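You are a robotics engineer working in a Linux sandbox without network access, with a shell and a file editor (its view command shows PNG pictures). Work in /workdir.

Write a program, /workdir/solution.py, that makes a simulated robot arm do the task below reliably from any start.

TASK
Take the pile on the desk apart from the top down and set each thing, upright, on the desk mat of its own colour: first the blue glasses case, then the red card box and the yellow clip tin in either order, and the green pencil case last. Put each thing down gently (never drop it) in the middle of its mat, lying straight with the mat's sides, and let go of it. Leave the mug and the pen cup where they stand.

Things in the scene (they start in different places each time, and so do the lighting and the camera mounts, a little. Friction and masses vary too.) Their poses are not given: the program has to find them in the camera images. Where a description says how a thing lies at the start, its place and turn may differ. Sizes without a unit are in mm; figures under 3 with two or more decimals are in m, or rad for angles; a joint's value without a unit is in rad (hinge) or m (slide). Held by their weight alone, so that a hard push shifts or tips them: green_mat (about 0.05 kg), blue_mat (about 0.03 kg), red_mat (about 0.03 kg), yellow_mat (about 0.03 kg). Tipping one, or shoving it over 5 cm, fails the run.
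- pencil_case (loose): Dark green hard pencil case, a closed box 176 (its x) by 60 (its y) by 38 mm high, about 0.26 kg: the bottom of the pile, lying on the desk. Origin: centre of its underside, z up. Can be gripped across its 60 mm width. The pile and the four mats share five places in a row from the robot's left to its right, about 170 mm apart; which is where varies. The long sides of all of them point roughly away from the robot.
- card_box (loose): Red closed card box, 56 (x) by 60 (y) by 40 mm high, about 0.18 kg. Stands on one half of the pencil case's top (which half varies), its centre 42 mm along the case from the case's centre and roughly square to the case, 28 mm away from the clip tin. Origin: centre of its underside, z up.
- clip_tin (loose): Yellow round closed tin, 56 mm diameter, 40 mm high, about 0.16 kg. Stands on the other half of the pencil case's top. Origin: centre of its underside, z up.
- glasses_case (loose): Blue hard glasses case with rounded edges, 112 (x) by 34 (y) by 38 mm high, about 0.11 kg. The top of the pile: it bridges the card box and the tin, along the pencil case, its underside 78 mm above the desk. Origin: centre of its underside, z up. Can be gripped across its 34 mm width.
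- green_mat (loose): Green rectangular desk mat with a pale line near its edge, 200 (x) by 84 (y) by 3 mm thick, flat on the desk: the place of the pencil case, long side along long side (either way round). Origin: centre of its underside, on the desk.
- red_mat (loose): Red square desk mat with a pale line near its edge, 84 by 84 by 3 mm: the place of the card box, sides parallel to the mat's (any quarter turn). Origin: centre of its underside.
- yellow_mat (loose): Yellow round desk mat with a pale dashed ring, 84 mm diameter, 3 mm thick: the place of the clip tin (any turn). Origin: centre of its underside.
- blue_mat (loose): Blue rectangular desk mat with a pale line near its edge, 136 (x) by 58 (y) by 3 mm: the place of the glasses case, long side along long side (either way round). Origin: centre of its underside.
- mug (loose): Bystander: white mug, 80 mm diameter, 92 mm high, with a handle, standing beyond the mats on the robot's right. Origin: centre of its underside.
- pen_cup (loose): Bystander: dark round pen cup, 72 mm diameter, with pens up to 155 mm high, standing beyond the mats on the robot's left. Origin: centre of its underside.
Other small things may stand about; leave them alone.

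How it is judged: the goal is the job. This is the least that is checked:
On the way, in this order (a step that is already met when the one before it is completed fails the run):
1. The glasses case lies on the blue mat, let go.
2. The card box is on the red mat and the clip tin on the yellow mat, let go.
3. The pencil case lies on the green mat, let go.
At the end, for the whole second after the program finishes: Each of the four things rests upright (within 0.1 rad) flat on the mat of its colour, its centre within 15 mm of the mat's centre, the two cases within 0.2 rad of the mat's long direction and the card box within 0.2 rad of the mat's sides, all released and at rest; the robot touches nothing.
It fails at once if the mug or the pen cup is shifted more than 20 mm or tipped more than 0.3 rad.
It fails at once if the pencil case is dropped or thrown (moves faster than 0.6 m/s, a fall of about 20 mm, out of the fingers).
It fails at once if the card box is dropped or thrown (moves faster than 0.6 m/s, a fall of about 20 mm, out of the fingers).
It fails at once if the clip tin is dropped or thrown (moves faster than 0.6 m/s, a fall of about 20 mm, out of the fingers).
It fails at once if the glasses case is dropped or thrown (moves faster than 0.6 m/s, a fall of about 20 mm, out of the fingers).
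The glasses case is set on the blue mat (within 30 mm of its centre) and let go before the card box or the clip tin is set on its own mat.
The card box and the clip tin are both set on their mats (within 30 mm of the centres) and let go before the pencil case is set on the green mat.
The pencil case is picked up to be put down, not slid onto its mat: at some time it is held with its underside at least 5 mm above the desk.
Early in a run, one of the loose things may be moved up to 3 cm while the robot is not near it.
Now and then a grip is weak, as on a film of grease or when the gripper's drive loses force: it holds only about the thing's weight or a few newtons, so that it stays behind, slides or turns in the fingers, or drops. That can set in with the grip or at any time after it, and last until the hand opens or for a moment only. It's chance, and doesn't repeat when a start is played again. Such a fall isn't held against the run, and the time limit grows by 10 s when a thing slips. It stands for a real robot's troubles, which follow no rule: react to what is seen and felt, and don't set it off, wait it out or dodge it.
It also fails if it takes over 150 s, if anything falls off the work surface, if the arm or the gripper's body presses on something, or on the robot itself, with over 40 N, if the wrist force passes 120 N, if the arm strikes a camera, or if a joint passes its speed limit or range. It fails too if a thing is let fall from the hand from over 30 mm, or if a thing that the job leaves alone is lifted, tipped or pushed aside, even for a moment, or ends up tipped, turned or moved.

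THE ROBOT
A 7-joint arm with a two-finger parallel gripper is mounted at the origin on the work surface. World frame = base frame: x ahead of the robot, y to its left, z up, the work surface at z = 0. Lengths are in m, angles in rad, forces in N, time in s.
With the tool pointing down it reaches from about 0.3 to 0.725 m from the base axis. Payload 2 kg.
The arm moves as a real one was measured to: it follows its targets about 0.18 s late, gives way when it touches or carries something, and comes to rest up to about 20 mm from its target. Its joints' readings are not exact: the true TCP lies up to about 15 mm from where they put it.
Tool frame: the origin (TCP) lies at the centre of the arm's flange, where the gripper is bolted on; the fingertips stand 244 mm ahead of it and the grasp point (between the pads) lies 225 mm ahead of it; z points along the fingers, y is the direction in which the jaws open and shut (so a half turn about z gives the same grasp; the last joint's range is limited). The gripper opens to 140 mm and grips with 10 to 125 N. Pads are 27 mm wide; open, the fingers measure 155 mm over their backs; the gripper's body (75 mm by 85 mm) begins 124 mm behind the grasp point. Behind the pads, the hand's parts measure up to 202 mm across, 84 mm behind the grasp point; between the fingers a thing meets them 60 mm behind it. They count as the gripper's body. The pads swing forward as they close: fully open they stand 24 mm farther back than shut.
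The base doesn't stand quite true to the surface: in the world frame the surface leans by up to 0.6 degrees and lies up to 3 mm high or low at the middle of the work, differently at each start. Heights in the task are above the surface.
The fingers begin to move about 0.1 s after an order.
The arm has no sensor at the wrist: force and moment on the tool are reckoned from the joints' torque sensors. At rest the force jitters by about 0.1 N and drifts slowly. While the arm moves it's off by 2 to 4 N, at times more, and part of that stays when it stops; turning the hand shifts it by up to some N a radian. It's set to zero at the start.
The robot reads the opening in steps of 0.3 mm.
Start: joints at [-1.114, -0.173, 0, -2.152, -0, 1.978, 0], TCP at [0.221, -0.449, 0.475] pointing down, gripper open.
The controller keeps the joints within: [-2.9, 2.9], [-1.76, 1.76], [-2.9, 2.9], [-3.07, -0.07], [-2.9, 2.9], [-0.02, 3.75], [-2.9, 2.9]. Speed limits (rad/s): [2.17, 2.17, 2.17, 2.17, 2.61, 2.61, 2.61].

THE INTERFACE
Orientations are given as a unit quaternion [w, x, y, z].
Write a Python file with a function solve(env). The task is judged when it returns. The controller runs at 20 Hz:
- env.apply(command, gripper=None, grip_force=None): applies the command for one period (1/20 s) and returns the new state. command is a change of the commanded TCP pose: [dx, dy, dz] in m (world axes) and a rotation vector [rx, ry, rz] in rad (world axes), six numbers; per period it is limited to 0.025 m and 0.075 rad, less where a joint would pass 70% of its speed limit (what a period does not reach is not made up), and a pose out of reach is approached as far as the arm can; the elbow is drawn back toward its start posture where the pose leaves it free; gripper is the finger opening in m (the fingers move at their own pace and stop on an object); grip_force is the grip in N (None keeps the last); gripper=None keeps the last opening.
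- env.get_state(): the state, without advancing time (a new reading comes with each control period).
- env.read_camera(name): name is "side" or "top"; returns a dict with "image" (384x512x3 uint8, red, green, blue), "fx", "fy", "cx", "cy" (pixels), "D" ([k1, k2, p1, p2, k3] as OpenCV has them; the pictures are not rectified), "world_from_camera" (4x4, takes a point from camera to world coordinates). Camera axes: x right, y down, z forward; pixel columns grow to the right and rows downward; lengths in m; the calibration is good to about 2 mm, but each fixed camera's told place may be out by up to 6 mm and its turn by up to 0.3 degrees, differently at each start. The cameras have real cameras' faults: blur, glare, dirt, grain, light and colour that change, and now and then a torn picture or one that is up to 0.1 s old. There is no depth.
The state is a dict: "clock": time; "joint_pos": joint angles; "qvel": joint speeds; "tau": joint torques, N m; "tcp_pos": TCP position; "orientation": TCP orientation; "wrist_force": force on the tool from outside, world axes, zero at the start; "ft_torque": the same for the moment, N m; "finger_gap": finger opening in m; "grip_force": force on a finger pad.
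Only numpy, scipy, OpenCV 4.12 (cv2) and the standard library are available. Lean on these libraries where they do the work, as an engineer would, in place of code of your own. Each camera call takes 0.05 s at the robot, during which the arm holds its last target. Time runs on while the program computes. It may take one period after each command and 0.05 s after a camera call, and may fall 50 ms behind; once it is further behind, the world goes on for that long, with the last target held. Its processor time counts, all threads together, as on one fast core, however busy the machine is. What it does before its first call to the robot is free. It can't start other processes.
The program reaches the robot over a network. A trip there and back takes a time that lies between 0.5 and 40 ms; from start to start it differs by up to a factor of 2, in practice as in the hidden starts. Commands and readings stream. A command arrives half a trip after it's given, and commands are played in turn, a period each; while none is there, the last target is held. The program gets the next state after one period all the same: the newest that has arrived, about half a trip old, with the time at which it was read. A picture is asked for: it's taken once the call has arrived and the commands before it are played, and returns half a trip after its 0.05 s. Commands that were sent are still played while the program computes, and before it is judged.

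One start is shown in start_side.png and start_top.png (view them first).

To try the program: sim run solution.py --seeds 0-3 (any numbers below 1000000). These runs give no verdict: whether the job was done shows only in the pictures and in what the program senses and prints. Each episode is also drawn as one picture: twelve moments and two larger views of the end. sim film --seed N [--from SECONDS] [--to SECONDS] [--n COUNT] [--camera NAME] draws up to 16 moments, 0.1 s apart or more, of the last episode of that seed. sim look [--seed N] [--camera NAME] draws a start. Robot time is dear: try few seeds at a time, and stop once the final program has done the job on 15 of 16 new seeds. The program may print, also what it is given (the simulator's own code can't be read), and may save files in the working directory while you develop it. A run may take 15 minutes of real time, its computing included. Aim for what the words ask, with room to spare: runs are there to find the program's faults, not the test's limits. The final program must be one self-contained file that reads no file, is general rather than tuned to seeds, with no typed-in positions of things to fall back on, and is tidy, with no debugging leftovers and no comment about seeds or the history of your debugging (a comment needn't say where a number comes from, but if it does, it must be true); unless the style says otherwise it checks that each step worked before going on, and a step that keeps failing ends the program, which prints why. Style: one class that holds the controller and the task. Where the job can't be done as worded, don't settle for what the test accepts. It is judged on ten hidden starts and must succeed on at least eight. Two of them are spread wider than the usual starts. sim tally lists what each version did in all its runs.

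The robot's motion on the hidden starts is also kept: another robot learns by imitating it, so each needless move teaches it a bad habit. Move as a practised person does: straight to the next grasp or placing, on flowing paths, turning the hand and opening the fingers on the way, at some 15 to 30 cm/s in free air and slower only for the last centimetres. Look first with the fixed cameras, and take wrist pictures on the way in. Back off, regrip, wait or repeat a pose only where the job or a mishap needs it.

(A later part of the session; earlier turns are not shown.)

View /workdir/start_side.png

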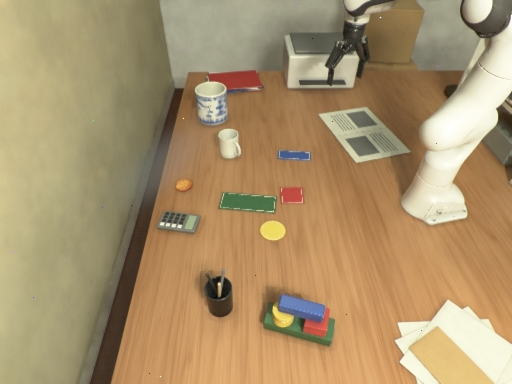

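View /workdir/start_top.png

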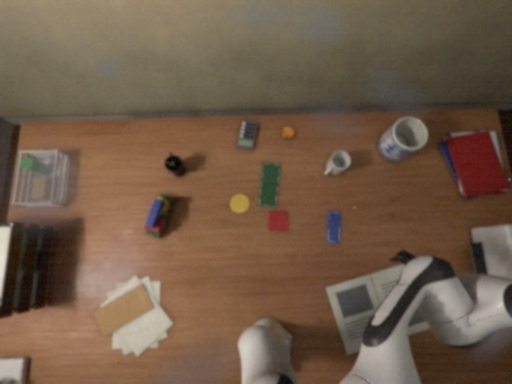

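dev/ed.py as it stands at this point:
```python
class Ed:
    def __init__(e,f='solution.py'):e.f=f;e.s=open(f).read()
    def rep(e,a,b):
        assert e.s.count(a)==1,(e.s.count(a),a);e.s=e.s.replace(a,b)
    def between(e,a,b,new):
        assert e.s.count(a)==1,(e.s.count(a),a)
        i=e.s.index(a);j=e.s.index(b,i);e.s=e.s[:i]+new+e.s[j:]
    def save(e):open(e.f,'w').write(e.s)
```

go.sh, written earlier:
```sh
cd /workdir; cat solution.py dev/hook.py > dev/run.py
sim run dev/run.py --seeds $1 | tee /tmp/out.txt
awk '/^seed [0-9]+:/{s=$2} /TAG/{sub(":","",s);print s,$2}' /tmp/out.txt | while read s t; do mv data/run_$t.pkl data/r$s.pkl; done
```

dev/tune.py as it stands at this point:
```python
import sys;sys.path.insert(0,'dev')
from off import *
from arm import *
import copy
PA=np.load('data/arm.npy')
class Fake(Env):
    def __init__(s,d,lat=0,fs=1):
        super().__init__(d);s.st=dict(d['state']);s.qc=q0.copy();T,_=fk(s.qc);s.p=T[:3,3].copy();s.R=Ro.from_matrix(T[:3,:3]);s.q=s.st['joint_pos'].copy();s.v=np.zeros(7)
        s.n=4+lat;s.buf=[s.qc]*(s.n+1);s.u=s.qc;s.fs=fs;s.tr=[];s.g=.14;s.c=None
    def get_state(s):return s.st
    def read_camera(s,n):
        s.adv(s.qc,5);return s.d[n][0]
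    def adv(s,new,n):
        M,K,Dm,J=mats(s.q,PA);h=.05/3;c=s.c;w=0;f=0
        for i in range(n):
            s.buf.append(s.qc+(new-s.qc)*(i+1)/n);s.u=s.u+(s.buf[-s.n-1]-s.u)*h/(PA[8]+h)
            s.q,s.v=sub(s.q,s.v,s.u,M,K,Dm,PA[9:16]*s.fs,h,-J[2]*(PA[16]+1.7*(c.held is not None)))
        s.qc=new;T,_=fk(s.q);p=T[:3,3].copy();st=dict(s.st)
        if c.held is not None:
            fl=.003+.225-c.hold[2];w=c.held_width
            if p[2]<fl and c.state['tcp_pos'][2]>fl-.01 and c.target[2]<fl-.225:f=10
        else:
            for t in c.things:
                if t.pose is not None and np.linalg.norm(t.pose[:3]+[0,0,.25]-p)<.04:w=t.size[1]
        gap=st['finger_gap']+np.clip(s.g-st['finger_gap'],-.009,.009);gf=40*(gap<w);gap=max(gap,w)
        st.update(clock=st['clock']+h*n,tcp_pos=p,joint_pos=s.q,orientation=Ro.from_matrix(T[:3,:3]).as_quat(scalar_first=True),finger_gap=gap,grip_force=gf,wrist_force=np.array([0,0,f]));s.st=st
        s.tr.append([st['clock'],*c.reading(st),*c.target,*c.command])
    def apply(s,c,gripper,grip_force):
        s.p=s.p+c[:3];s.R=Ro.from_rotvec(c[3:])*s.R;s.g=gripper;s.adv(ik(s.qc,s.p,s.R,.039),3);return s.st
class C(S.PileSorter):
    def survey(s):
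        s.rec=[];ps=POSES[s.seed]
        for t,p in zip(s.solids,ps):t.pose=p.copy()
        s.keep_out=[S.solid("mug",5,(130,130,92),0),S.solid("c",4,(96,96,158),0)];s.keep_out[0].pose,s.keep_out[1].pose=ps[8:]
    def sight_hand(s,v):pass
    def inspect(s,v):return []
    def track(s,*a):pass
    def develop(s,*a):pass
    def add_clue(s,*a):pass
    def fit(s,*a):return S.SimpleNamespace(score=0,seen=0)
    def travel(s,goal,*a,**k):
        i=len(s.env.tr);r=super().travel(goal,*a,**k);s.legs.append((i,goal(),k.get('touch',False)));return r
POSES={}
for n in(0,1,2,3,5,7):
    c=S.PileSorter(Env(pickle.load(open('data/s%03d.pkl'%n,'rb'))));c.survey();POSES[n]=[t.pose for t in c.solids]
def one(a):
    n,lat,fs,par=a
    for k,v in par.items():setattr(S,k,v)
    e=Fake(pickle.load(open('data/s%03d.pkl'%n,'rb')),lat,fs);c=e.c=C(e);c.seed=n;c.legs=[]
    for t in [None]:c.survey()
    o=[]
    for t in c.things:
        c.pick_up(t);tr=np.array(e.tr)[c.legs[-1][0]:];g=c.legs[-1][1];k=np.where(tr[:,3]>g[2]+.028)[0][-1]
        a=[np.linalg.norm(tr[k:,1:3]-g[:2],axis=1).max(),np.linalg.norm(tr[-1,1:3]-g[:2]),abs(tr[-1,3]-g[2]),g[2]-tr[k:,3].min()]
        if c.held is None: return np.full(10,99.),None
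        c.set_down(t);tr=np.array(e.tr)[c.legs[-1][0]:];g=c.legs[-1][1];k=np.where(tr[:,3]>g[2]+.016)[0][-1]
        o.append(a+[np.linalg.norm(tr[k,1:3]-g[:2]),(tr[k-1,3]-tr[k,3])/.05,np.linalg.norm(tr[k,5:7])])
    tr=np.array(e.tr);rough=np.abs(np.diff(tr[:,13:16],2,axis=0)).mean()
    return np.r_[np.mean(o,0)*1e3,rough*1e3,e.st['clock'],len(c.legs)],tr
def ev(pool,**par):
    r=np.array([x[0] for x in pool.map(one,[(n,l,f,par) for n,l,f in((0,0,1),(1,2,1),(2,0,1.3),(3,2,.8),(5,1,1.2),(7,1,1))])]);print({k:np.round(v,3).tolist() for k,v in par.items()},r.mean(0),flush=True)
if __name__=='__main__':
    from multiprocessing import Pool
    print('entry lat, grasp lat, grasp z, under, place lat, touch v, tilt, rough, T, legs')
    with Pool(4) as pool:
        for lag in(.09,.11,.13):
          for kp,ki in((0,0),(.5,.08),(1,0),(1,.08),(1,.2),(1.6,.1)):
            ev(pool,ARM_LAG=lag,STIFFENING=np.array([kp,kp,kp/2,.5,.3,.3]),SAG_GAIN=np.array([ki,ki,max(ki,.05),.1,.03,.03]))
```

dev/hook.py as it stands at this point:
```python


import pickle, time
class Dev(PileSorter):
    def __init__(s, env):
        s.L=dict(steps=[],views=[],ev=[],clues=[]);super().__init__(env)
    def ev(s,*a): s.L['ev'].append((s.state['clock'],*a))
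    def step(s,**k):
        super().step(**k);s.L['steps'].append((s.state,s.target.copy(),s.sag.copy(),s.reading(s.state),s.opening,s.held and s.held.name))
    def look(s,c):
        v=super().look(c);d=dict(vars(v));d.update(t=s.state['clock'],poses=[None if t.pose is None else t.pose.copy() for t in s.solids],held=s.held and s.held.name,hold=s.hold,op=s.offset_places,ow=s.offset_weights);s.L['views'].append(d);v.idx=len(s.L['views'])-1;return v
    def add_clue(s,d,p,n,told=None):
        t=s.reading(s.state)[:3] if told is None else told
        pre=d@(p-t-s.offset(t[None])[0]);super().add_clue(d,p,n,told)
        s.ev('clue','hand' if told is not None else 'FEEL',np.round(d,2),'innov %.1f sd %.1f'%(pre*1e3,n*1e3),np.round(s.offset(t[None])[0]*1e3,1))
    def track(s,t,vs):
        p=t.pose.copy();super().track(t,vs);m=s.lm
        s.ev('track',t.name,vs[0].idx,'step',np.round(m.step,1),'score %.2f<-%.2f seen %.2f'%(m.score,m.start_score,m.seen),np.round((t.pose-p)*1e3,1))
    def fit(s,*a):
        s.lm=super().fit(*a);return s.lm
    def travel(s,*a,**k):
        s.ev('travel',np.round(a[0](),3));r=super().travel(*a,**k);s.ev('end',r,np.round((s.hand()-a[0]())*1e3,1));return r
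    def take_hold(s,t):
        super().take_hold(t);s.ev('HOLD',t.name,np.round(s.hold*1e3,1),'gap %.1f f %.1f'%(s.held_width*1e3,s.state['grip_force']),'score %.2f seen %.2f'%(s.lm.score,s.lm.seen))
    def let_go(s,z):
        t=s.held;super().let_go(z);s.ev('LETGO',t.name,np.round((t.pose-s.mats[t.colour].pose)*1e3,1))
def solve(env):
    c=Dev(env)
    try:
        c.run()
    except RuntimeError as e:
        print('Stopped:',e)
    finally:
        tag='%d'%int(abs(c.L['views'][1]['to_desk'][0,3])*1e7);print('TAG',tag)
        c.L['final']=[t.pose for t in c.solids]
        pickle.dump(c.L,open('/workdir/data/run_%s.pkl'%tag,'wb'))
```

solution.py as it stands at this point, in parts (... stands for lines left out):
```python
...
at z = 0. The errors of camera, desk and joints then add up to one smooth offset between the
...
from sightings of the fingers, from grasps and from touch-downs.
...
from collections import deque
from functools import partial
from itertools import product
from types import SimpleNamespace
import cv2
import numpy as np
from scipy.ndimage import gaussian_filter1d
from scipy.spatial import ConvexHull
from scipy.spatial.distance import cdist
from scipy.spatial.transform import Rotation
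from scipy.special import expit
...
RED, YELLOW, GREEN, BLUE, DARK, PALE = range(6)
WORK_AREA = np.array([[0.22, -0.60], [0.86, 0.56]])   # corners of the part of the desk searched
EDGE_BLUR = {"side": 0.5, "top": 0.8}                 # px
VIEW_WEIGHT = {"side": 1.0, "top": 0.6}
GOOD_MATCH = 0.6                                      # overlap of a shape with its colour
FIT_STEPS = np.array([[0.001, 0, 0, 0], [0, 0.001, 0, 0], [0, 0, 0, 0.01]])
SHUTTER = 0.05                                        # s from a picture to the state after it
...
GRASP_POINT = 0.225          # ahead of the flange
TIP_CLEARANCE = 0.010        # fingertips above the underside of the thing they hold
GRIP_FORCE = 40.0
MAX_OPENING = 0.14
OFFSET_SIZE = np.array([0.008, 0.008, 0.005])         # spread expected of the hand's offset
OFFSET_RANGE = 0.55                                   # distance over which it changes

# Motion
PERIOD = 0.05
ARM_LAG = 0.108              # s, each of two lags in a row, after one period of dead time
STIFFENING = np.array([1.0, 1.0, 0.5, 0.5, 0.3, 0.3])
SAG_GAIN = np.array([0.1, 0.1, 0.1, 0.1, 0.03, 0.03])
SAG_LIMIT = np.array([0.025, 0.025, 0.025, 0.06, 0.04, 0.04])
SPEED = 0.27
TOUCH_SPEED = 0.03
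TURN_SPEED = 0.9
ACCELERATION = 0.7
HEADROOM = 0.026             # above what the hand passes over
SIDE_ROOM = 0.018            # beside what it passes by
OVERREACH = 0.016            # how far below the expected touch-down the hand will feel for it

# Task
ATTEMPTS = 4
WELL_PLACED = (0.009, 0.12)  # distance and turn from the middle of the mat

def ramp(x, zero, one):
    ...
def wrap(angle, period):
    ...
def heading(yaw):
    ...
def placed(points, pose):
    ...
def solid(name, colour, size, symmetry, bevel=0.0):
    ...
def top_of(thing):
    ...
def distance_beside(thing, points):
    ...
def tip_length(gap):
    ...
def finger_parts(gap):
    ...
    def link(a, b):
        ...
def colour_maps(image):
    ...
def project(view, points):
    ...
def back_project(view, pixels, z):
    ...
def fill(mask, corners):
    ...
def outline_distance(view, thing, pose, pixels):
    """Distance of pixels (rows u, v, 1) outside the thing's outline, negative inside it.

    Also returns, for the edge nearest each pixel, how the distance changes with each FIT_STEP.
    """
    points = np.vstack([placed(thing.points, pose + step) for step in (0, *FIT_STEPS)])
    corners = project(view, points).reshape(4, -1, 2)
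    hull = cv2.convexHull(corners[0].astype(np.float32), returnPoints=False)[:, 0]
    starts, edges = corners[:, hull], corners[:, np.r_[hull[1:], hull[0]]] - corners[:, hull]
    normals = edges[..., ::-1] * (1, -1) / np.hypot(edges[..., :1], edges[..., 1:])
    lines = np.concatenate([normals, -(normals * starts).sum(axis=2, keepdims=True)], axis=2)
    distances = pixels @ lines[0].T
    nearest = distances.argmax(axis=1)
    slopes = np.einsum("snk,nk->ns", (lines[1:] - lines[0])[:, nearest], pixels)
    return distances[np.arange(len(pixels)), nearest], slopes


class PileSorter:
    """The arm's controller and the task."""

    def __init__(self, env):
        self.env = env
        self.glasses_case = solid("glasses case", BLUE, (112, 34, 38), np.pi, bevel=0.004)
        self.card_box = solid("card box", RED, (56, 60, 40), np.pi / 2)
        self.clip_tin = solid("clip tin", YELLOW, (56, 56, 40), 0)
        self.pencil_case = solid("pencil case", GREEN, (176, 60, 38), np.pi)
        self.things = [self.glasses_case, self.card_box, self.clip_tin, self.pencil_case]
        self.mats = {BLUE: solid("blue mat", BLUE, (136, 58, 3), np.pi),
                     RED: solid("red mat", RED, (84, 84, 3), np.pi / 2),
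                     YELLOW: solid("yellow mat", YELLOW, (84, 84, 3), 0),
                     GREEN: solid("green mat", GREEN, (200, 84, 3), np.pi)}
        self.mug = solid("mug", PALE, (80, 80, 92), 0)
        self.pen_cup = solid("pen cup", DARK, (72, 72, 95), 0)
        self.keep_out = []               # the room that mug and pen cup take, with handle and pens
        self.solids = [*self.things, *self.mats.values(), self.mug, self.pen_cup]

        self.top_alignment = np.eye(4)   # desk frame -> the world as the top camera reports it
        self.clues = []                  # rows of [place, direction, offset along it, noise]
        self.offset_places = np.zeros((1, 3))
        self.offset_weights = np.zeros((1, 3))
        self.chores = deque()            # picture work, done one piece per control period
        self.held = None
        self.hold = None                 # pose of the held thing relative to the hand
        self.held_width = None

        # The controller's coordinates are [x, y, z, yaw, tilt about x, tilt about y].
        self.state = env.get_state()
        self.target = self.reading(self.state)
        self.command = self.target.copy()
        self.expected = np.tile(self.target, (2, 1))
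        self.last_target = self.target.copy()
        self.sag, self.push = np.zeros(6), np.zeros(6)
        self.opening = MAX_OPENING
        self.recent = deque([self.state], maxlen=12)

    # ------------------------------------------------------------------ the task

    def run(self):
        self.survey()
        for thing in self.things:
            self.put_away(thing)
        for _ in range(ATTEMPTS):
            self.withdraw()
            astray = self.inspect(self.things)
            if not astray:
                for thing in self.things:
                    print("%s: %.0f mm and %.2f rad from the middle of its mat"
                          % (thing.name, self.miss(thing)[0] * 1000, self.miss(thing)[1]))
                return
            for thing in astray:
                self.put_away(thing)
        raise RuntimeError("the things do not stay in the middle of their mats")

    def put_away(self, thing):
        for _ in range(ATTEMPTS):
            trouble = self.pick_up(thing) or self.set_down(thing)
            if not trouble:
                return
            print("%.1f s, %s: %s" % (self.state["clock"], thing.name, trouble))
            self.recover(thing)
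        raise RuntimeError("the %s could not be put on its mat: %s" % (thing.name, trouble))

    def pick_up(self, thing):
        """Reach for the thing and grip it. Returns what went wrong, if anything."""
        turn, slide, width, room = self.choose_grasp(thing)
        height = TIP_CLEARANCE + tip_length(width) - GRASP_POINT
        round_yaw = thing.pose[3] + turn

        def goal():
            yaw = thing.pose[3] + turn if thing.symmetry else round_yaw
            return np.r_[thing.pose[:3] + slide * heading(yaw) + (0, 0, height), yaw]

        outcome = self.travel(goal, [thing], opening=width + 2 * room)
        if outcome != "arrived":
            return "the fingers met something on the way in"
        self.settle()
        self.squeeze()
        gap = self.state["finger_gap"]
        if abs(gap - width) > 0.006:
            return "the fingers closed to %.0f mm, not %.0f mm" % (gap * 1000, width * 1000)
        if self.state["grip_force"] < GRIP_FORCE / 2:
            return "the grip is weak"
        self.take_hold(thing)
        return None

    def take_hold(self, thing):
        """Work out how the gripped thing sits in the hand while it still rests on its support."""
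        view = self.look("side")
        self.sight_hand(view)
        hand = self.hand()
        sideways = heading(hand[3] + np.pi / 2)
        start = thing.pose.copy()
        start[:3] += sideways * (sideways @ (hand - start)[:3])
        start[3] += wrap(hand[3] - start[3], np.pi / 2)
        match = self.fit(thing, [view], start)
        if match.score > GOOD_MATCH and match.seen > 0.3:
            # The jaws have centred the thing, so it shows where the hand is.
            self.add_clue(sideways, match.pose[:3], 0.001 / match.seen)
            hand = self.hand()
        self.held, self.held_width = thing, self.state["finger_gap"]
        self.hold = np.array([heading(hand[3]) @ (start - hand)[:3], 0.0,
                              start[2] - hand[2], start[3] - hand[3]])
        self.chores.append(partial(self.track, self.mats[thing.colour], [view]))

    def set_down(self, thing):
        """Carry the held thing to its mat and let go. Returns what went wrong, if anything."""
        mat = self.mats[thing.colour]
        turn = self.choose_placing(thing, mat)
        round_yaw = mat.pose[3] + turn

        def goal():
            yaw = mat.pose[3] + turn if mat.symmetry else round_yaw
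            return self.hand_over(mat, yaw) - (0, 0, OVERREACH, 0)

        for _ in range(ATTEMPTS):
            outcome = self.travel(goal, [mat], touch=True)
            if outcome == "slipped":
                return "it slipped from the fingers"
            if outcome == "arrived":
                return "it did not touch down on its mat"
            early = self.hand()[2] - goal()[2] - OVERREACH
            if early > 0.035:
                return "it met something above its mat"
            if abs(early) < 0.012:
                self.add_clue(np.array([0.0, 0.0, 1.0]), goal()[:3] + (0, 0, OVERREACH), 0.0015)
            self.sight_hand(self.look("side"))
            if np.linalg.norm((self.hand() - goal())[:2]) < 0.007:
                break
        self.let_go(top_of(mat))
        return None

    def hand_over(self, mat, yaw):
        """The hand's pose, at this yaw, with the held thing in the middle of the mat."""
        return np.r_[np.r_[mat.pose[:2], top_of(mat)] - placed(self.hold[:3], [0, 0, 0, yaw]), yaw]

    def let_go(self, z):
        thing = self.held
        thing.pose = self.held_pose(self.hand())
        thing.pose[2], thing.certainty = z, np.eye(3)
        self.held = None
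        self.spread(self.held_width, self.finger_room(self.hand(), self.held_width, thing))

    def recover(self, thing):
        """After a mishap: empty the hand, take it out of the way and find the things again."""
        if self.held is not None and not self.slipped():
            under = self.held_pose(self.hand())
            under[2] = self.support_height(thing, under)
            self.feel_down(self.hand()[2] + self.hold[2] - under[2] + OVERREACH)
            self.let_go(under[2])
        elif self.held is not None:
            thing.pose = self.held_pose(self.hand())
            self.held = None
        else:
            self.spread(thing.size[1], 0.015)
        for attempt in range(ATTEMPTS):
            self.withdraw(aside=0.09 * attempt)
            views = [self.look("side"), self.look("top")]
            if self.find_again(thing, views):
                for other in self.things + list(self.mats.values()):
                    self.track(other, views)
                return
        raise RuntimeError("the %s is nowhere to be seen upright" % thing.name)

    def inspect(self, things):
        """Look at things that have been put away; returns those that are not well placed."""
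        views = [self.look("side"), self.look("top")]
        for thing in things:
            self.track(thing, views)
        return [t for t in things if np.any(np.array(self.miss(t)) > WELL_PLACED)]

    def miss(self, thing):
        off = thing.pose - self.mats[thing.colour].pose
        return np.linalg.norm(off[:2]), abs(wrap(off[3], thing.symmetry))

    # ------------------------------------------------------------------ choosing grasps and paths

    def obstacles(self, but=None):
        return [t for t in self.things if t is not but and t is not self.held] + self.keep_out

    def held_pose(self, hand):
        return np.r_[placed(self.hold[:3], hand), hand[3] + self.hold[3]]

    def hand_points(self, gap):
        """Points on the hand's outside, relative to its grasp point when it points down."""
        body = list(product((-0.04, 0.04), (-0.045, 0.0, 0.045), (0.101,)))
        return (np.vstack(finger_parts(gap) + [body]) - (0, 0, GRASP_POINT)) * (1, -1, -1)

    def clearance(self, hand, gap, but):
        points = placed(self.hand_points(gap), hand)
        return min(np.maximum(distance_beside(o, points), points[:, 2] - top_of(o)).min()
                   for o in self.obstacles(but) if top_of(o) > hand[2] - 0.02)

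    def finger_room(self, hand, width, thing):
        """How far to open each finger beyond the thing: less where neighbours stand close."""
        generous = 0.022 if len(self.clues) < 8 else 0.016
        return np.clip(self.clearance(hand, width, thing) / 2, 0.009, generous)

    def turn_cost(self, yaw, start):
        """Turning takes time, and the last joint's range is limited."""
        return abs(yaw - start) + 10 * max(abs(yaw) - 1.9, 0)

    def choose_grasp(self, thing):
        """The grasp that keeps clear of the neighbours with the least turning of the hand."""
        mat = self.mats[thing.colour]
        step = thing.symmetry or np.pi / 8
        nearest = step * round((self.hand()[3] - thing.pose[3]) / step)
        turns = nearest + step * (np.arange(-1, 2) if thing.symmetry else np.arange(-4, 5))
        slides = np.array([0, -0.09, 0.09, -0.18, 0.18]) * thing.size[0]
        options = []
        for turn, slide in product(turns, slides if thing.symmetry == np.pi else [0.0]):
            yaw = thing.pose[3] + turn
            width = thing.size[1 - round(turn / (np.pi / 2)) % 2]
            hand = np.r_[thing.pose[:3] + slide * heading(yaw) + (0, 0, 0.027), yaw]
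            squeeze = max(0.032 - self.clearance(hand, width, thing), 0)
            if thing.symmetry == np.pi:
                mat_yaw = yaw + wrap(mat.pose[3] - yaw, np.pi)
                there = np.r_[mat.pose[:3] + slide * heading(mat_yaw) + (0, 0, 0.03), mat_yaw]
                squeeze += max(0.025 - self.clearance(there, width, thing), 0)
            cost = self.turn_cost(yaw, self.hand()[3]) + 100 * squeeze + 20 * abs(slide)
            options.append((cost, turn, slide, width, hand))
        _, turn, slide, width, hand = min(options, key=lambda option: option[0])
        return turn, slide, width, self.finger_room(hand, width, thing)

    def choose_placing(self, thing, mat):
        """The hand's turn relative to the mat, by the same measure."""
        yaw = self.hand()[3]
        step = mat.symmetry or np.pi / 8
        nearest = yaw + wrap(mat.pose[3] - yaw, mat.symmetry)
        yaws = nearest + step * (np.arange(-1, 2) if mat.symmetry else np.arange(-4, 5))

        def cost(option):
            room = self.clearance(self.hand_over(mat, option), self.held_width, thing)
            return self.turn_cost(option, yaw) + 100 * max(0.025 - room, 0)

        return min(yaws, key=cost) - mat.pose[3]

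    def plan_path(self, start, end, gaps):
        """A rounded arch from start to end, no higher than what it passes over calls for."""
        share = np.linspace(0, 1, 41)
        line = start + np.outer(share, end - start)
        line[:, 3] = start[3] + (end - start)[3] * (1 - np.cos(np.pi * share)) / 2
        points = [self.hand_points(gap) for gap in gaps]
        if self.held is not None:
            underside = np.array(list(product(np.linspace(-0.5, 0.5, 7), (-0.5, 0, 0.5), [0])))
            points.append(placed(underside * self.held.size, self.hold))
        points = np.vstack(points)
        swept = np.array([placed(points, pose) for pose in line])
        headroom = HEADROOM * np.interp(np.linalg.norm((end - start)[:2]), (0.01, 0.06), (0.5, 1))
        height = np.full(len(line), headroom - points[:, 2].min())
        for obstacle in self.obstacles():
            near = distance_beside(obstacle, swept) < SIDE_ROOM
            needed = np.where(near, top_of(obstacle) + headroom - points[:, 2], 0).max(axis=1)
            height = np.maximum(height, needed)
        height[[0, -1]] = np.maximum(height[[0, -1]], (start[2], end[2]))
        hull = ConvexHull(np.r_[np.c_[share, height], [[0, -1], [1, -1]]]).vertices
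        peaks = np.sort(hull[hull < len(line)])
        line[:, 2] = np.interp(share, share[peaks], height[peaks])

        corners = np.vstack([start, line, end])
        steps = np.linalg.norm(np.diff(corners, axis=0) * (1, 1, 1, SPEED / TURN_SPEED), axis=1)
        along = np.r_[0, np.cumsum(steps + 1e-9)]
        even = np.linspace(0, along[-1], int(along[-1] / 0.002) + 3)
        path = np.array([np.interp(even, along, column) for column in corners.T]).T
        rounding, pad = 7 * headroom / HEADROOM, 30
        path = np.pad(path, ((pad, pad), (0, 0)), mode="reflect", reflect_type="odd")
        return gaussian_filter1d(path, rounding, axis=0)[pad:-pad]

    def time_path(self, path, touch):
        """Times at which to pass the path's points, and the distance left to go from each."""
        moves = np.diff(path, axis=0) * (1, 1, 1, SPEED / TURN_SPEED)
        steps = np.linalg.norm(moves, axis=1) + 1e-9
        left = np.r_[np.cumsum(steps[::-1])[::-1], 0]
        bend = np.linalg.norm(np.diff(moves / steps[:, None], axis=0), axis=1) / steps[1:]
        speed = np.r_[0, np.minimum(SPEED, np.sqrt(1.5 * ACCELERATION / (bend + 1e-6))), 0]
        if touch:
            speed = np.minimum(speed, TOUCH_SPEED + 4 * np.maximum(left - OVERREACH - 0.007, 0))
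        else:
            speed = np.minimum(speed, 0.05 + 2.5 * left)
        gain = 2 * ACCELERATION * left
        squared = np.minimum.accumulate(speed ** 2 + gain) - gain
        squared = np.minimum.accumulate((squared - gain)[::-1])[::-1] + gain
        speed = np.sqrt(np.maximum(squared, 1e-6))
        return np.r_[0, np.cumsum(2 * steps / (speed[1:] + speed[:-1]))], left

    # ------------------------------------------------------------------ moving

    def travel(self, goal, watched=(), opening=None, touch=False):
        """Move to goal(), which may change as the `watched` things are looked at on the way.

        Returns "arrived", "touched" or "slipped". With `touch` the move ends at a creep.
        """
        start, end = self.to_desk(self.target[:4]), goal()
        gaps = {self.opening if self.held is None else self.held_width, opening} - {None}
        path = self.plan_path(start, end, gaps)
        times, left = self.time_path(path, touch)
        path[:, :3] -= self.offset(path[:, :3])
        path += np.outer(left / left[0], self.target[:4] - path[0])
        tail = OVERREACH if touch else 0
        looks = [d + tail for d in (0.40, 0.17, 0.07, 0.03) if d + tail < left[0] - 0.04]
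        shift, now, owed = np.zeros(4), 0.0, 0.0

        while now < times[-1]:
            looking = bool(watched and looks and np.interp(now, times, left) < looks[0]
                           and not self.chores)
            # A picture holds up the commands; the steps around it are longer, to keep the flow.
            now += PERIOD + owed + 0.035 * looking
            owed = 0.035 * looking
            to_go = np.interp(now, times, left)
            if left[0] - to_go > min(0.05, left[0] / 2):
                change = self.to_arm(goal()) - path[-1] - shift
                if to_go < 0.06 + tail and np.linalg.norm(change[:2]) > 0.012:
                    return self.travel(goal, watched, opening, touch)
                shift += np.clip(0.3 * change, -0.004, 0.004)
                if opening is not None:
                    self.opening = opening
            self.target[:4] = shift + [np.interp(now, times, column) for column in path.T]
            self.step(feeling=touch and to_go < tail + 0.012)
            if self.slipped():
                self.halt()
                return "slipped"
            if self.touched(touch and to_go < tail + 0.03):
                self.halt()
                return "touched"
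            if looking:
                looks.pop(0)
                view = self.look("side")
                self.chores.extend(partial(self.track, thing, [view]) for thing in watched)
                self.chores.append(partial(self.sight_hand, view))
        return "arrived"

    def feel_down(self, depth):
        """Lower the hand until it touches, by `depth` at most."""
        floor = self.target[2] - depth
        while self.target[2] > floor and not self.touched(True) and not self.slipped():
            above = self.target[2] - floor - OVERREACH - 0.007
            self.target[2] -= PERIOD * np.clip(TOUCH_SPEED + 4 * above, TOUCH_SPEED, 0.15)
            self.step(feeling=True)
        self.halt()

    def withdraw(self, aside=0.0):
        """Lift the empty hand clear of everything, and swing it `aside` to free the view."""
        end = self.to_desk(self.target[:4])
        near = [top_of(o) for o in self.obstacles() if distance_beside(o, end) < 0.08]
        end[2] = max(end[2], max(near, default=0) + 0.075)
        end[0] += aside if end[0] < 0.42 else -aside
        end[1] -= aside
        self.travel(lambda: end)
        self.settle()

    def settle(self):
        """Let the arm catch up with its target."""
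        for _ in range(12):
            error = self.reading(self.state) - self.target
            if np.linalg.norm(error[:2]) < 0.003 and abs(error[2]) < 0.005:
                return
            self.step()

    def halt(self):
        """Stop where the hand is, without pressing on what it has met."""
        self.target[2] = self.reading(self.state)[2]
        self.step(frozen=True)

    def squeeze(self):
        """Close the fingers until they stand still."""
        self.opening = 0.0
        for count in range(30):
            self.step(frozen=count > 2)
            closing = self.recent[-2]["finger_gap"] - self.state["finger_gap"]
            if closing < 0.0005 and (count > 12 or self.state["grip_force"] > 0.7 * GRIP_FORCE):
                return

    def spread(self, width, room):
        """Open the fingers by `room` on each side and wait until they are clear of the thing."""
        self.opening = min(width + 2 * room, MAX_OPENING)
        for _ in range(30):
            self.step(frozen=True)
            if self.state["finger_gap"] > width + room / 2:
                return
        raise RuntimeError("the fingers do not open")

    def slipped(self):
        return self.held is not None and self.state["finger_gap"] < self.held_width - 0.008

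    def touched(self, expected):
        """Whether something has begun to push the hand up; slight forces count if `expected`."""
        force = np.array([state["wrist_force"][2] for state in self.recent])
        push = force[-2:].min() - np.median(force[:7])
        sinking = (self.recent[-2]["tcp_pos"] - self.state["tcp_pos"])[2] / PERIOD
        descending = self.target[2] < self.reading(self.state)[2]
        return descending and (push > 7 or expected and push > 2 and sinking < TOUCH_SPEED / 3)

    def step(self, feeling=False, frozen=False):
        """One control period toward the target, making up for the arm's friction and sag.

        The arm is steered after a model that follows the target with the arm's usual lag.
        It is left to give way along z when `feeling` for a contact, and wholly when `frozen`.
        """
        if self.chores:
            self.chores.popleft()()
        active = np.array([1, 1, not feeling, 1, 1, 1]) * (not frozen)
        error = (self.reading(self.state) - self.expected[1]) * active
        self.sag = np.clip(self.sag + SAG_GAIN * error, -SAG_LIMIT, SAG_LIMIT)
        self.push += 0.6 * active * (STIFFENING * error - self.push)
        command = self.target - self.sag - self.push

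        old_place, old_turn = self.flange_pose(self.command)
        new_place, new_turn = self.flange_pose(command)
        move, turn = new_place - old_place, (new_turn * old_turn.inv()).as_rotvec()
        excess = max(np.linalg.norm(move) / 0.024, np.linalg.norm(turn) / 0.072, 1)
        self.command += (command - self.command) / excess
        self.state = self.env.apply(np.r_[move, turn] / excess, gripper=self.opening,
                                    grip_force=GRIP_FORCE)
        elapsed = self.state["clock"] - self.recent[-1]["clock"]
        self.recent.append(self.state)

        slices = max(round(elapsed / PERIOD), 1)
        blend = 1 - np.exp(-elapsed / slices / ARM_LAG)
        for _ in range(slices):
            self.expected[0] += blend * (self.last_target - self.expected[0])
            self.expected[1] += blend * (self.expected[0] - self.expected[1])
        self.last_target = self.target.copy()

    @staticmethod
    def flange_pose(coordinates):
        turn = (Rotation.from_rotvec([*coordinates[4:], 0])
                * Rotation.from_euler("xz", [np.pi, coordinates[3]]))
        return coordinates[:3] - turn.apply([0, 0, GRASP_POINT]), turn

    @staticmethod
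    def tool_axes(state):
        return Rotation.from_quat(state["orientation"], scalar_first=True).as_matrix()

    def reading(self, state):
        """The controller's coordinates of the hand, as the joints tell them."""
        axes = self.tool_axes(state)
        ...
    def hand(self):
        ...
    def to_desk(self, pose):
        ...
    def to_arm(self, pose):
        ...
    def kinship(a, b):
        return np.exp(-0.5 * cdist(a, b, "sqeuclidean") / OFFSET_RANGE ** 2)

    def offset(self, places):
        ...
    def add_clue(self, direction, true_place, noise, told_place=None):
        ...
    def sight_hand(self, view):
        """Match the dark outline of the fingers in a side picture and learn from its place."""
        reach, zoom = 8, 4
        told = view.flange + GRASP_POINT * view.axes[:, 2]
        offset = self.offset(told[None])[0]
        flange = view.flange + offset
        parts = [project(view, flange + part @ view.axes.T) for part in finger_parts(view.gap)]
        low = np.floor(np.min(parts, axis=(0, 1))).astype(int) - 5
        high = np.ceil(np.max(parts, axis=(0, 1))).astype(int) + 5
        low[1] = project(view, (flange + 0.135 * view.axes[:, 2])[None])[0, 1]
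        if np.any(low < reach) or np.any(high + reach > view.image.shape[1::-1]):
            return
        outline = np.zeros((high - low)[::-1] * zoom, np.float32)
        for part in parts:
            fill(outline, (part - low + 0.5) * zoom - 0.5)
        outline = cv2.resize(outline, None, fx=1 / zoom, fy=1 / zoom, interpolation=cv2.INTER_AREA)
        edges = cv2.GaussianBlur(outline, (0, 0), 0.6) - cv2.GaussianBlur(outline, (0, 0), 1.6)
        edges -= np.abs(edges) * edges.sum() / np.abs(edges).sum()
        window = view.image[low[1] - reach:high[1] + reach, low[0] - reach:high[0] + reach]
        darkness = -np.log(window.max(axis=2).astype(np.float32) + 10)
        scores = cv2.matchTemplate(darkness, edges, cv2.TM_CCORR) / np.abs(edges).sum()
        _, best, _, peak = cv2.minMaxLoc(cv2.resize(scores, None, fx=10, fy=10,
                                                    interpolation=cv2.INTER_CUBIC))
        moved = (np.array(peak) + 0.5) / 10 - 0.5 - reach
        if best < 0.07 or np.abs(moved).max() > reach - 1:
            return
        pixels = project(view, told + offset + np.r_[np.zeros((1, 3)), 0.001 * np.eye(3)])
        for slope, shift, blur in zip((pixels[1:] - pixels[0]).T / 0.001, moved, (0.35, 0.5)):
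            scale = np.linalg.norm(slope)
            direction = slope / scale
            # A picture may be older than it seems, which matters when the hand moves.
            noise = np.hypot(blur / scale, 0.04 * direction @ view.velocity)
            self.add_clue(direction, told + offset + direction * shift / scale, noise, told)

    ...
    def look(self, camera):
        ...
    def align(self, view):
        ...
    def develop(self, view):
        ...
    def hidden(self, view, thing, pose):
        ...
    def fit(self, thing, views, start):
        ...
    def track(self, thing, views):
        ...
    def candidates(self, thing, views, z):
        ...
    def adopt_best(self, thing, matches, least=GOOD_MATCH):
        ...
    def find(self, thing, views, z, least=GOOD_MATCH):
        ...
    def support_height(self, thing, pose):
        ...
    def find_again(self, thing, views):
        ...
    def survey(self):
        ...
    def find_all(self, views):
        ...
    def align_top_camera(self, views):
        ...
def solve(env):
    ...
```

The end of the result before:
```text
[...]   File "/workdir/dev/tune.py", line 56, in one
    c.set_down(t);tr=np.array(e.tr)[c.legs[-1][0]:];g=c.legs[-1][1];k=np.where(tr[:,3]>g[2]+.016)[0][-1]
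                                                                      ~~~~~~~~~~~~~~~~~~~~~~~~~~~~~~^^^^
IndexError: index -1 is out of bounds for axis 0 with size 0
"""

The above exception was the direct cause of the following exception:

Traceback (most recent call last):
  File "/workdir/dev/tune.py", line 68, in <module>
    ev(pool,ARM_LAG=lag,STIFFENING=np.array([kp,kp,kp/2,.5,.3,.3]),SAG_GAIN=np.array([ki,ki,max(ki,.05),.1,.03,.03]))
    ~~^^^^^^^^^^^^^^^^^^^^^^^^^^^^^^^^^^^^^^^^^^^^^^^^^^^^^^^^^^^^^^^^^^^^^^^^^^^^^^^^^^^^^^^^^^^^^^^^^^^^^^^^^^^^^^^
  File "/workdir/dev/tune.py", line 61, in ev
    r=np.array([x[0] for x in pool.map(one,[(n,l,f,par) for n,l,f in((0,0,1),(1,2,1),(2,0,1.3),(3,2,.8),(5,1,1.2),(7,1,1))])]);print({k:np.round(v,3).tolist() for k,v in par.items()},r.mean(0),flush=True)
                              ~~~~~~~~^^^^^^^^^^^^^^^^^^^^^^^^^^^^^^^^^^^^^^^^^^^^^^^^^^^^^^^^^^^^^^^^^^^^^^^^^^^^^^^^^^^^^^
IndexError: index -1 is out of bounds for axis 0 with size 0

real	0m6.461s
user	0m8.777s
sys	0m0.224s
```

```bash
cd /workdir; python3 - <<'E'
import sys;sys.path.insert(0,'dev')
from ed import Ed
e=Ed('dev/tune.py')
e.rep("            s.q,s.v=sub(s.q,s.v,s.u,M,K,Dm,PA[9:16]*s.fs,h,-J[2]*(PA[16]+1.7*(c.held is not None)))","            f=0 if c.held is None else max(0,.003+.225-c.hold[2]-fk(s.q)[0][2,3])*5000\n            s.q,s.v=sub(s.q,s.v,s.u,M,K+(f>0)*0,Dm+(f>0)*150*np.outer(J[2],J[2]),PA[9:16]*s.fs,h,J[2]*(f-PA[16]-1.7*(c.held is not None)))")
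e.rep("            if p[2]<fl and c.state['tcp_pos'][2]>fl-.01 and c.target[2]<fl-.225:f=10\n","")
e.rep("c.set_down(t);tr=np.array(e.tr)[c.legs[-1][0]:];g=c.legs[-1][1];k=np.where(tr[:,3]>g[2]+.016)[0][-1]","m=len(c.legs);c.set_down(t);tr=np.array(e.tr)[c.legs[m][0]:];g=c.legs[m][1];k=np.argmax(tr[:,3]);k+=np.argmax(tr[k:,3]<g[2]+.017)")
e.save()
E
time OMP_NUM_THREADS=1 python3 dev/tune.py
```

```text
entry lat, grasp lat, grasp z, under, place lat, touch v, tilt, rough, T, legs
{'ARM_LAG': 0.09, 'STIFFENING': [0.0, 0.0, 0.0, 0.5, 0.3, 0.3], 'SAG_GAIN': [0.0, 0.0, 0.05, 0.1, 0.03, 0.03]} [13.55  5.9   1.06  0.35  8.38 26.51 10.35  1.25 29.07 10.67]
multiprocessing.pool.RemoteTraceback: 
"""
Traceback (most recent call last):
  File "/workdir/dev/tune.py", line 53, in one
    c.pick_up(t);tr=np.array(e.tr)[c.legs[-1][0]:];g=c.legs[-1][1];k=np.where(tr[:,3]>g[2]+.028)[0][-1]
                                                                     ~~~~~~~~~~~~~~~~~~~~~~~~~~~~~~^^^^
IndexError: index -1 is out of bounds for axis 0 with size 0
"""

The above exception was the direct cause of the following exception:

Traceback (most recent call last):
  File "/workdir/dev/tune.py", line 68, in <module>
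    ev(pool,ARM_LAG=lag,STIFFENING=np.array([kp,kp,kp/2,.5,.3,.3]),SAG_GAIN=np.array([ki,ki,max(ki,.05),.1,.03,.03]))
    ~~^^^^^^^^^^^^^^^^^^^^^^^^^^^^^^^^^^^^^^^^^^^^^^^^^^^^^^^^^^^^^^^^^^^^^^^^^^^^^^^^^^^^^^^^^^^^^^^^^^^^^^^^^^^^^^^
  File "/workdir/dev/tune.py", line 61, in ev
    r=np.array([x[0] for x in pool.map(one,[(n,l,f,par) for n,l,f in((0,0,1),(1,2,1),(2,0,1.3),(3,2,.8),(5,1,1.2),(7,1,1))])]);print({k:np.round(v,3).tolist() for k,v in par.items()},r.mean(0),flush=True)
                              ~~~~~~~~^^^^^^^^^^^^^^^^^^^^^^^^^^^^^^^^^^^^^^^^^^^^^^^^^^^^^^^^^^^^^^^^^^^^^^^^^^^^^^^^^^^^^^
IndexError: index -1 is out of bounds for axis 0 with size 0

real	0m13.886s
user	0m31.242s
sys	0m0.240s
```

```bash
cd /workdir; python3 - <<'E'
import sys;sys.path.insert(0,'dev')
from ed import Ed
e=Ed()
e.between('    def step(self','        old_place, old_turn','''    def step(self, feeling=False, frozen=False):
        """One control period toward the target, making up for the arm's friction and sag.

        The arm is steered to where the target was one ARM_LAG ago. It is left to give way
        along z when `feeling` for a contact, and wholly when `frozen`.
        """
        if self.chores:
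            self.chores.popleft()()
        self.targets.append(np.r_[self.state["clock"], self.target])
        clocks, *columns = np.transpose(self.targets)
        due = self.state["clock"] - ARM_LAG + np.array([-SPREAD, 0, SPREAD])
        expected = [np.interp(due, clocks, column).mean() for column in columns]
        active = np.array([1, 1, not feeling, 1, 1, 1]) * (not frozen)
        error = (self.reading(self.state) - expected) * active
        self.sag = np.clip(self.sag + SAG_GAIN * error, -SAG_LIMIT, SAG_LIMIT)
        self.push += SMOOTH * active * (STIFFENING * error - self.push)
        command = self.target - self.sag - self.push

''')
e.between('        elapsed = self.state["clock"]','    @staticmethod\n    def flange_pose','        self.recent.append(self.state)\n\n')
e.rep("        self.expected = np.tile(self.target, (2, 1))\n        self.last_target = self.target.copy()\n","        self.targets = deque(maxlen=12)\n")
e.rep("ARM_LAG = 0.108              # s, each of two lags in a row, after one period of dead time","ARM_LAG = 0.24\nSPREAD = 0.08\nSMOOTH = 0.6")
e.save()
e=Ed('dev/tune.py')
e.rep("k=np.where(tr[:,3]>g[2]+.028)[0][-1]","k=np.r_[0,np.where(tr[:,3]>g[2]+.028)[0]][-1]")
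e.s=e.s[:e.s.index("        for lag in")]+"""        for lag in(.2,.24,.28):
          for kp,ki in((.5,.05),(1,0),(1,.08),(1.6,0),(1.6,.1)):
            ev(pool,ARM_LAG=lag,STIFFENING=np.array([kp,kp,kp/2,.5,.3,.3]),SAG_GAIN=np.array([ki,ki,max(ki,.05),.1,.03,.03]))
"""
e.save()
E
time OMP_NUM_THREADS=1 python3 dev/tune.py
```

```text
entry lat, grasp lat, grasp z, under, place lat, touch v, tilt, rough, T, legs
{'ARM_LAG': 0.2, 'STIFFENING': [0.5, 0.5, 0.25, 0.5, 0.3, 0.3], 'SAG_GAIN': [0.05, 0.05, 0.05, 0.1, 0.03, 0.03]} [28.38  3.21  1.9   4.22  3.26 24.38 11.21  1.46 25.86  8.  ]
{'ARM_LAG': 0.2, 'STIFFENING': [1.0, 1.0, 0.5, 0.5, 0.3, 0.3], 'SAG_GAIN': [0.0, 0.0, 0.05, 0.1, 0.03, 0.03]} [29.    2.59  1.96  4.59  4.63 26.51 11.68  1.67 25.21  8.  ]
{'ARM_LAG': 0.2, 'STIFFENING': [1.0, 1.0, 0.5, 0.5, 0.3, 0.3], 'SAG_GAIN': [0.08, 0.08, 0.08, 0.1, 0.03, 0.03]} [12.01  5.57  2.93  4.57  6.01 28.7  11.26  1.84 26.39  9.67]
{'ARM_LAG': 0.2, 'STIFFENING': [1.6, 1.6, 0.8, 0.5, 0.3, 0.3], 'SAG_GAIN': [0.0, 0.0, 0.05, 0.1, 0.03, 0.03]} [76.48 65.52 51.45 52.85 57.73 83.7  56.06 51.3  67.92 58.5 ]
{'ARM_LAG': 0.2, 'STIFFENING': [1.6, 1.6, 0.8, 0.5, 0.3, 0.3], 'SAG_GAIN': [0.1, 0.1, 0.1, 0.1, 0.03, 0.03]} [ 87.74  66.47  53.86  56.36  60.86 114.59  56.32  51.53  67.42  58.17]
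{'ARM_LAG': 0.24, 'STIFFENING': [0.5, 0.5, 0.25, 0.5, 0.3, 0.3], 'SAG_GAIN': [0.05, 0.05, 0.05, 0.1, 0.03, 0.03]} [28.23  1.76  1.07  2.79  3.23 24.74 11.12  1.45 25.38  8.  ]
{'ARM_LAG': 0.24, 'STIFFENING': [1.0, 1.0, 0.5, 0.5, 0.3, 0.3], 'SAG_GAIN': [0.0, 0.0, 0.05, 0.1, 0.03, 0.03]} [29.97  2.62  1.07  3.06  4.6  25.69 11.37  1.53 25.74  8.  ]
{'ARM_LAG': 0.24, 'STIFFENING': [1.0, 1.0, 0.5, 0.5, 0.3, 0.3], 'SAG_GAIN': [0.08, 0.08, 0.08, 0.1, 0.03, 0.03]} [10.91  2.29  1.44  2.61  3.58 25.45 11.17  1.7  25.37  8.5 ]
{'ARM_LAG': 0.24, 'STIFFENING': [1.6, 1.6, 0.8, 0.5, 0.3, 0.3], 'SAG_GAIN': [0.0, 0.0, 0.05, 0.1, 0.03, 0.03]} [71.23 50.48 34.27 37.08 49.61 68.52 41.39 35.4  56.24 44.17]
{'ARM_LAG': 0.24, 'STIFFENING': [1.6, 1.6, 0.8, 0.5, 0.3, 0.3], 'SAG_GAIN': [0.1, 0.1, 0.1, 0.1, 0.03, 0.03]} [ 80.82  56.08  36.14  41.55  47.38 106.6   44.16  35.55  57.31  44.67]
{'ARM_LAG': 0.28, 'STIFFENING': [0.5, 0.5, 0.25, 0.5, 0.3, 0.3], 'SAG_GAIN': [0.05, 0.05, 0.05, 0.1, 0.03, 0.03]} [31.21  2.33  0.95  1.39  4.38 26.3  11.06  1.39 26.03  8.  ]
{'ARM_LAG': 0.28, 'STIFFENING': [1.0, 1.0, 0.5, 0.5, 0.3, 0.3], 'SAG_GAIN': [0.0, 0.0, 0.05, 0.1, 0.03, 0.03]} [31.39  3.02  0.8   1.72  4.59 25.91 10.74  1.49 26.31  8.  ]
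{'ARM_LAG': 0.28, 'STIFFENING': [1.0, 1.0, 0.5, 0.5, 0.3, 0.3], 'SAG_GAIN': [0.08, 0.08, 0.08, 0.1, 0.03, 0.03]} [33.57  2.46  0.78  2.05  3.7  25.93 10.48  1.62 26.3   8.83]
{'ARM_LAG': 0.28, 'STIFFENING': [1.6, 1.6, 0.8, 0.5, 0.3, 0.3], 'SAG_GAIN': [0.0, 0.0, 0.05, 0.1, 0.03, 0.03]} [60.72 46.83 33.92 34.84 42.35 70.76 40.5  35.14 55.33 44.  ]
{'ARM_LAG': 0.28, 'STIFFENING': [1.6, 1.6, 0.8, 0.5, 0.3, 0.3], 'SAG_GAIN': [0.1, 0.1, 0.1, 0.1, 0.03, 0.03]} [82.04 77.57 66.84 67.63 73.1  97.73 70.41 67.24 77.55 72.17]

real	1m11.308s
user	3m28.553s
sys	0m1.991s
```

```bash
cd /workdir; python3 - <<'E'
import sys;sys.path.insert(0,'dev')
from ed import Ed
e=Ed()
e.rep("SIDE_ROOM = 0.018 ","SIDE_ROOM = 0.024 ")
e.rep("        self.sag = np.clip(self.sag + SAG_GAIN * error,","        pace = np.linalg.norm((self.targets[-1] - self.targets[0])[1:4]) / (clocks[-1] - clocks[0] + PERIOD)\n        self.sag = np.clip(self.sag + SAG_GAIN * error / (1 + (pace / PACE) ** 2),")
e.rep("SMOOTH = 0.6","SMOOTH = 0.6\nPACE = 1.0");e.rep("deque(maxlen=12)","deque(maxlen=9)")
e.save()
e=Ed('dev/tune.py')
e.s=e.s[:e.s.index("        for lag in")]+"""        base=dict(ARM_LAG=.235,SPREAD=.08,SMOOTH=.6,PACE=1.,HEADROOM=.026,ACCELERATION=.7,kp=.5,ki=.05,kt=.3,kti=.03)
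        for ch in [{},dict(SMOOTH=1.),dict(SMOOTH=1.,kp=.8),dict(SMOOTH=1.,kp=.8,ki=.1),dict(SMOOTH=1.,kp=.7,ki=.15,PACE=.08),dict(SMOOTH=1.,kp=.7,ki=.1,PACE=.15),dict(SMOOTH=1,SPREAD=0),dict(SMOOTH=1,SPREAD=.13),dict(SMOOTH=1,kt=0,kti=0),dict(SMOOTH=1,kt=.7,kti=.03),dict(SMOOTH=1,kt=1,kti=0),dict(SMOOTH=1,HEADROOM=.032),dict(SMOOTH=1,ACCELERATION=.5)]:
            p={**base,**ch};kp,ki,kt,kti=[p.pop(k) for k in('kp','ki','kt','kti')];print(ch,end=' ')
            ev(pool,**p,STIFFENING=np.array([kp,kp,kp*.7,.5,kt,kt]),SAG_GAIN=np.array([ki,ki,ki,.1,kti,kti]))
"""
e.rep("print({k:np.round(v,3).tolist() for k,v in par.items()},","print(")
e.save()
E
time OMP_NUM_THREADS=1 python3 dev/tune.py
```

```text
entry lat, grasp lat, grasp z, under, place lat, touch v, tilt, rough, T, legs
{} [ 6.07  2.46  1.19  1.67  3.43 24.48 10.83  1.44 25.91  8.  ]
{'SMOOTH': 1.0} [ 5.8   2.36  1.1   1.42  3.33 24.67 10.65  1.46 25.91  8.  ]
{'SMOOTH': 1.0, 'kp': 0.8} [ 5.48  2.21  1.14  1.65  2.82 24.84 11.06  1.61 25.41  8.  ]
{'SMOOTH': 1.0, 'kp': 0.8, 'ki': 0.1} [ 6.    2.7   1.82  3.12  2.5  25.08 11.05  1.65 25.59  8.  ]
{'SMOOTH': 1.0, 'kp': 0.7, 'ki': 0.15, 'PACE': 0.08} [ 5.09  1.97  1.24  1.63  2.47 25.13 11.42  1.58 25.3   8.  ]
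{'SMOOTH': 1.0, 'kp': 0.7, 'ki': 0.1, 'PACE': 0.15} [ 5.25  2.17  1.19  1.94  2.64 25.18 11.12  1.57 25.42  8.  ]
{'SMOOTH': 1, 'SPREAD': 0} [ 5.98  2.52  1.27  1.61  3.2  24.94 10.29  1.6  25.92  8.  ]
{'SMOOTH': 1, 'SPREAD': 0.13} [ 5.7   2.2   0.89  0.93  3.33 24.99 10.73  1.52 25.79  8.  ]
{'SMOOTH': 1, 'kt': 0, 'kti': 0} [ 5.63  1.94  1.15  1.47  3.36 24.54 22.38  1.46 25.83  8.  ]
{'SMOOTH': 1, 'kt': 0.7, 'kti': 0.03} [ 5.92  2.61  1.39  1.51  3.31 24.52  8.59  1.47 25.86  8.  ]
{'SMOOTH': 1, 'kt': 1, 'kti': 0} [ 5.95  2.49  1.48  1.49  3.3  24.86 11.51  1.47 25.76  8.  ]
{'SMOOTH': 1, 'HEADROOM': 0.032} [ 5.44  2.58  1.32  1.45  3.2  23.7  10.41  1.48 26.34  8.  ]
{'SMOOTH': 1, 'ACCELERATION': 0.5} [ 5.42  2.23  1.23  1.57  3.28 24.94 10.63  1.35 27.27  8.  ]

real	1m1.790s
user	3m0.056s
sys	0m0.844s
```

```bash
cd /workdir; python3 - <<'E'
import sys;sys.path.insert(0,'dev')
from ed import Ed
e=Ed()
e.between("ARM_LAG = 0.24","SAG_LIMIT",'''ARM_LAG = 0.235 + np.array([-0.12, 0, 0.12])          # s, the spread of the arm's response
STIFFENING = np.array([0.7, 0.7, 0.5, 0.5, 0.5, 0.5])
SAG_GAIN = np.array([0.15, 0.15, 0.15, 0.15, 0.05, 0.05])
''')
e.between('        due = self.state["clock"]','        command = self.target - self.sag','''        expected = [np.interp(clocks[-1] - ARM_LAG, clocks, column).mean() for column in columns]
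        active = np.array([1, 1, not feeling, 1, 1, 1], bool) & (not frozen)
        error = (self.reading(self.state) - expected) * active
        pace = np.linalg.norm(self.target[:3] - expected[:3]) / ARM_LAG[1]
        self.sag += SAG_GAIN * error / (1 + (pace / 0.07) ** 2)
        self.sag = np.clip(self.sag, -SAG_LIMIT, SAG_LIMIT)
        self.push = np.where(active, STIFFENING * error, self.push)
''')
e.rep('''        return np.exp(-0.5 * cdist(a, b, "sqeuclidean") / OFFSET_RANGE ** 2)''','''        """How alike the offsets are at two sets of places: a broad trend and local quirks."""
        distance = cdist(a, b)
        return np.exp(-0.5 * (distance / OFFSET_RANGE) ** 2) + 0.12 * np.exp(-distance / 0.2)''')
e.rep("0.04 * direction @ view.velocity","0.02 * direction @ view.velocity")
e.rep("if match.score > GOOD_MATCH and match.seen > 0.3:","if thing.symmetry == np.pi and match.score > GOOD_MATCH and match.seen > 0.3:")
e.save()
e=Ed('dev/hook.py')
e.rep("s.held and s.held.name))\n    def look","s.held and s.held.name));s.L.setdefault('cmd',[]).append(s.command.copy())\n    def look")
e.rep("        c.L['final']=","        c.L['clues']=c.clues;c.L['final']=")
e.rep("        c.run()\n","""        c.run();c.ev('DONE')
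        end=c.hand();end[2]=.25;c.travel(lambda:end);end=np.array([.25,-.42,.27,-.5]);c.travel(lambda:end);c.settle();c.look('side');c.look('top')
""")
e.save()
E
time bash dev/go.sh 1-4
```

```text
seed 1: ran (30.21 s, 0.97 s of it while the program computed)
  peaks (forces smoothed over 0.04 s; joint_speed as a share of its limit): {'wrist_N': 35.49, 'joint_speed': 0.41}
  printed:
    18.3 s, clip tin: the fingers closed to 41 mm, not 56 mm
    21.6 s, clip tin: the fingers closed to 39 mm, not 56 mm
    24.5 s, clip tin: the fingers closed to 39 mm, not 56 mm
    27.4 s, clip tin: the fingers closed to 39 mm, not 56 mm
    Stopped: the clip tin could not be put on its mat: the fingers closed to 39 mm, not 56 mm
    TAG 3348919
seed 2: ran (33.24 s, 0.41 s of it while the program computed)
  peaks (forces smoothed over 0.04 s; joint_speed as a share of its limit): {'wrist_N': 6.12, 'joint_speed': 0.45}
  printed:
    glasses case: 2 mm and 0.00 rad from the middle of its mat
    card box: 2 mm and 0.00 rad from the middle of its mat
    clip tin: 2 mm and 0.00 rad from the middle of its mat
    pencil case: 2 mm and 0.00 rad from the middle of its mat
    TAG 3341105
seed 3: ran (64.38 s, 0.62 s of it while the program computed)
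  peaks (forces smoothed over 0.04 s; joint_speed as a share of its limit): {'wrist_N': 6.7, 'joint_speed': 0.48}
  printed:
    glasses case: 3 mm and 0.00 rad from the middle of its mat
    card box: 2 mm and 0.01 rad from the middle of its mat
    clip tin: 1 mm and 0.00 rad from the middle of its mat
    pencil case: 4 mm and 0.00 rad from the middle of its mat
    TAG 3371946
seed 4: ran (36.39 s, 0.38 s of it while the program computed)
  peaks (forces smoothed over 0.04 s; joint_speed as a share of its limit): {'wrist_N': 7.06, 'joint_speed': 0.41}
  printed:
    glasses case: 1 mm and 0.00 rad from the middle of its mat
    card box: 4 mm and 0.00 rad from the middle of its mat
    clip tin: 2 mm and 0.00 rad from the middle of its mat
    pencil case: 8 mm and 0.00 rad from the middle of its mat
    TAG 3330524
seed 1 drawn, picture: /workdir/pics/film_30_1.png
seed 2 drawn, picture: /workdir/pics/film_30_2.png
seed 3 drawn, picture: /workdir/pics/film_30_3.png
seed 4 drawn, picture: /workdir/pics/film_30_4.png
4 run

real	2m21.707s
user	0m0.063s
sys	0m0.014s
```

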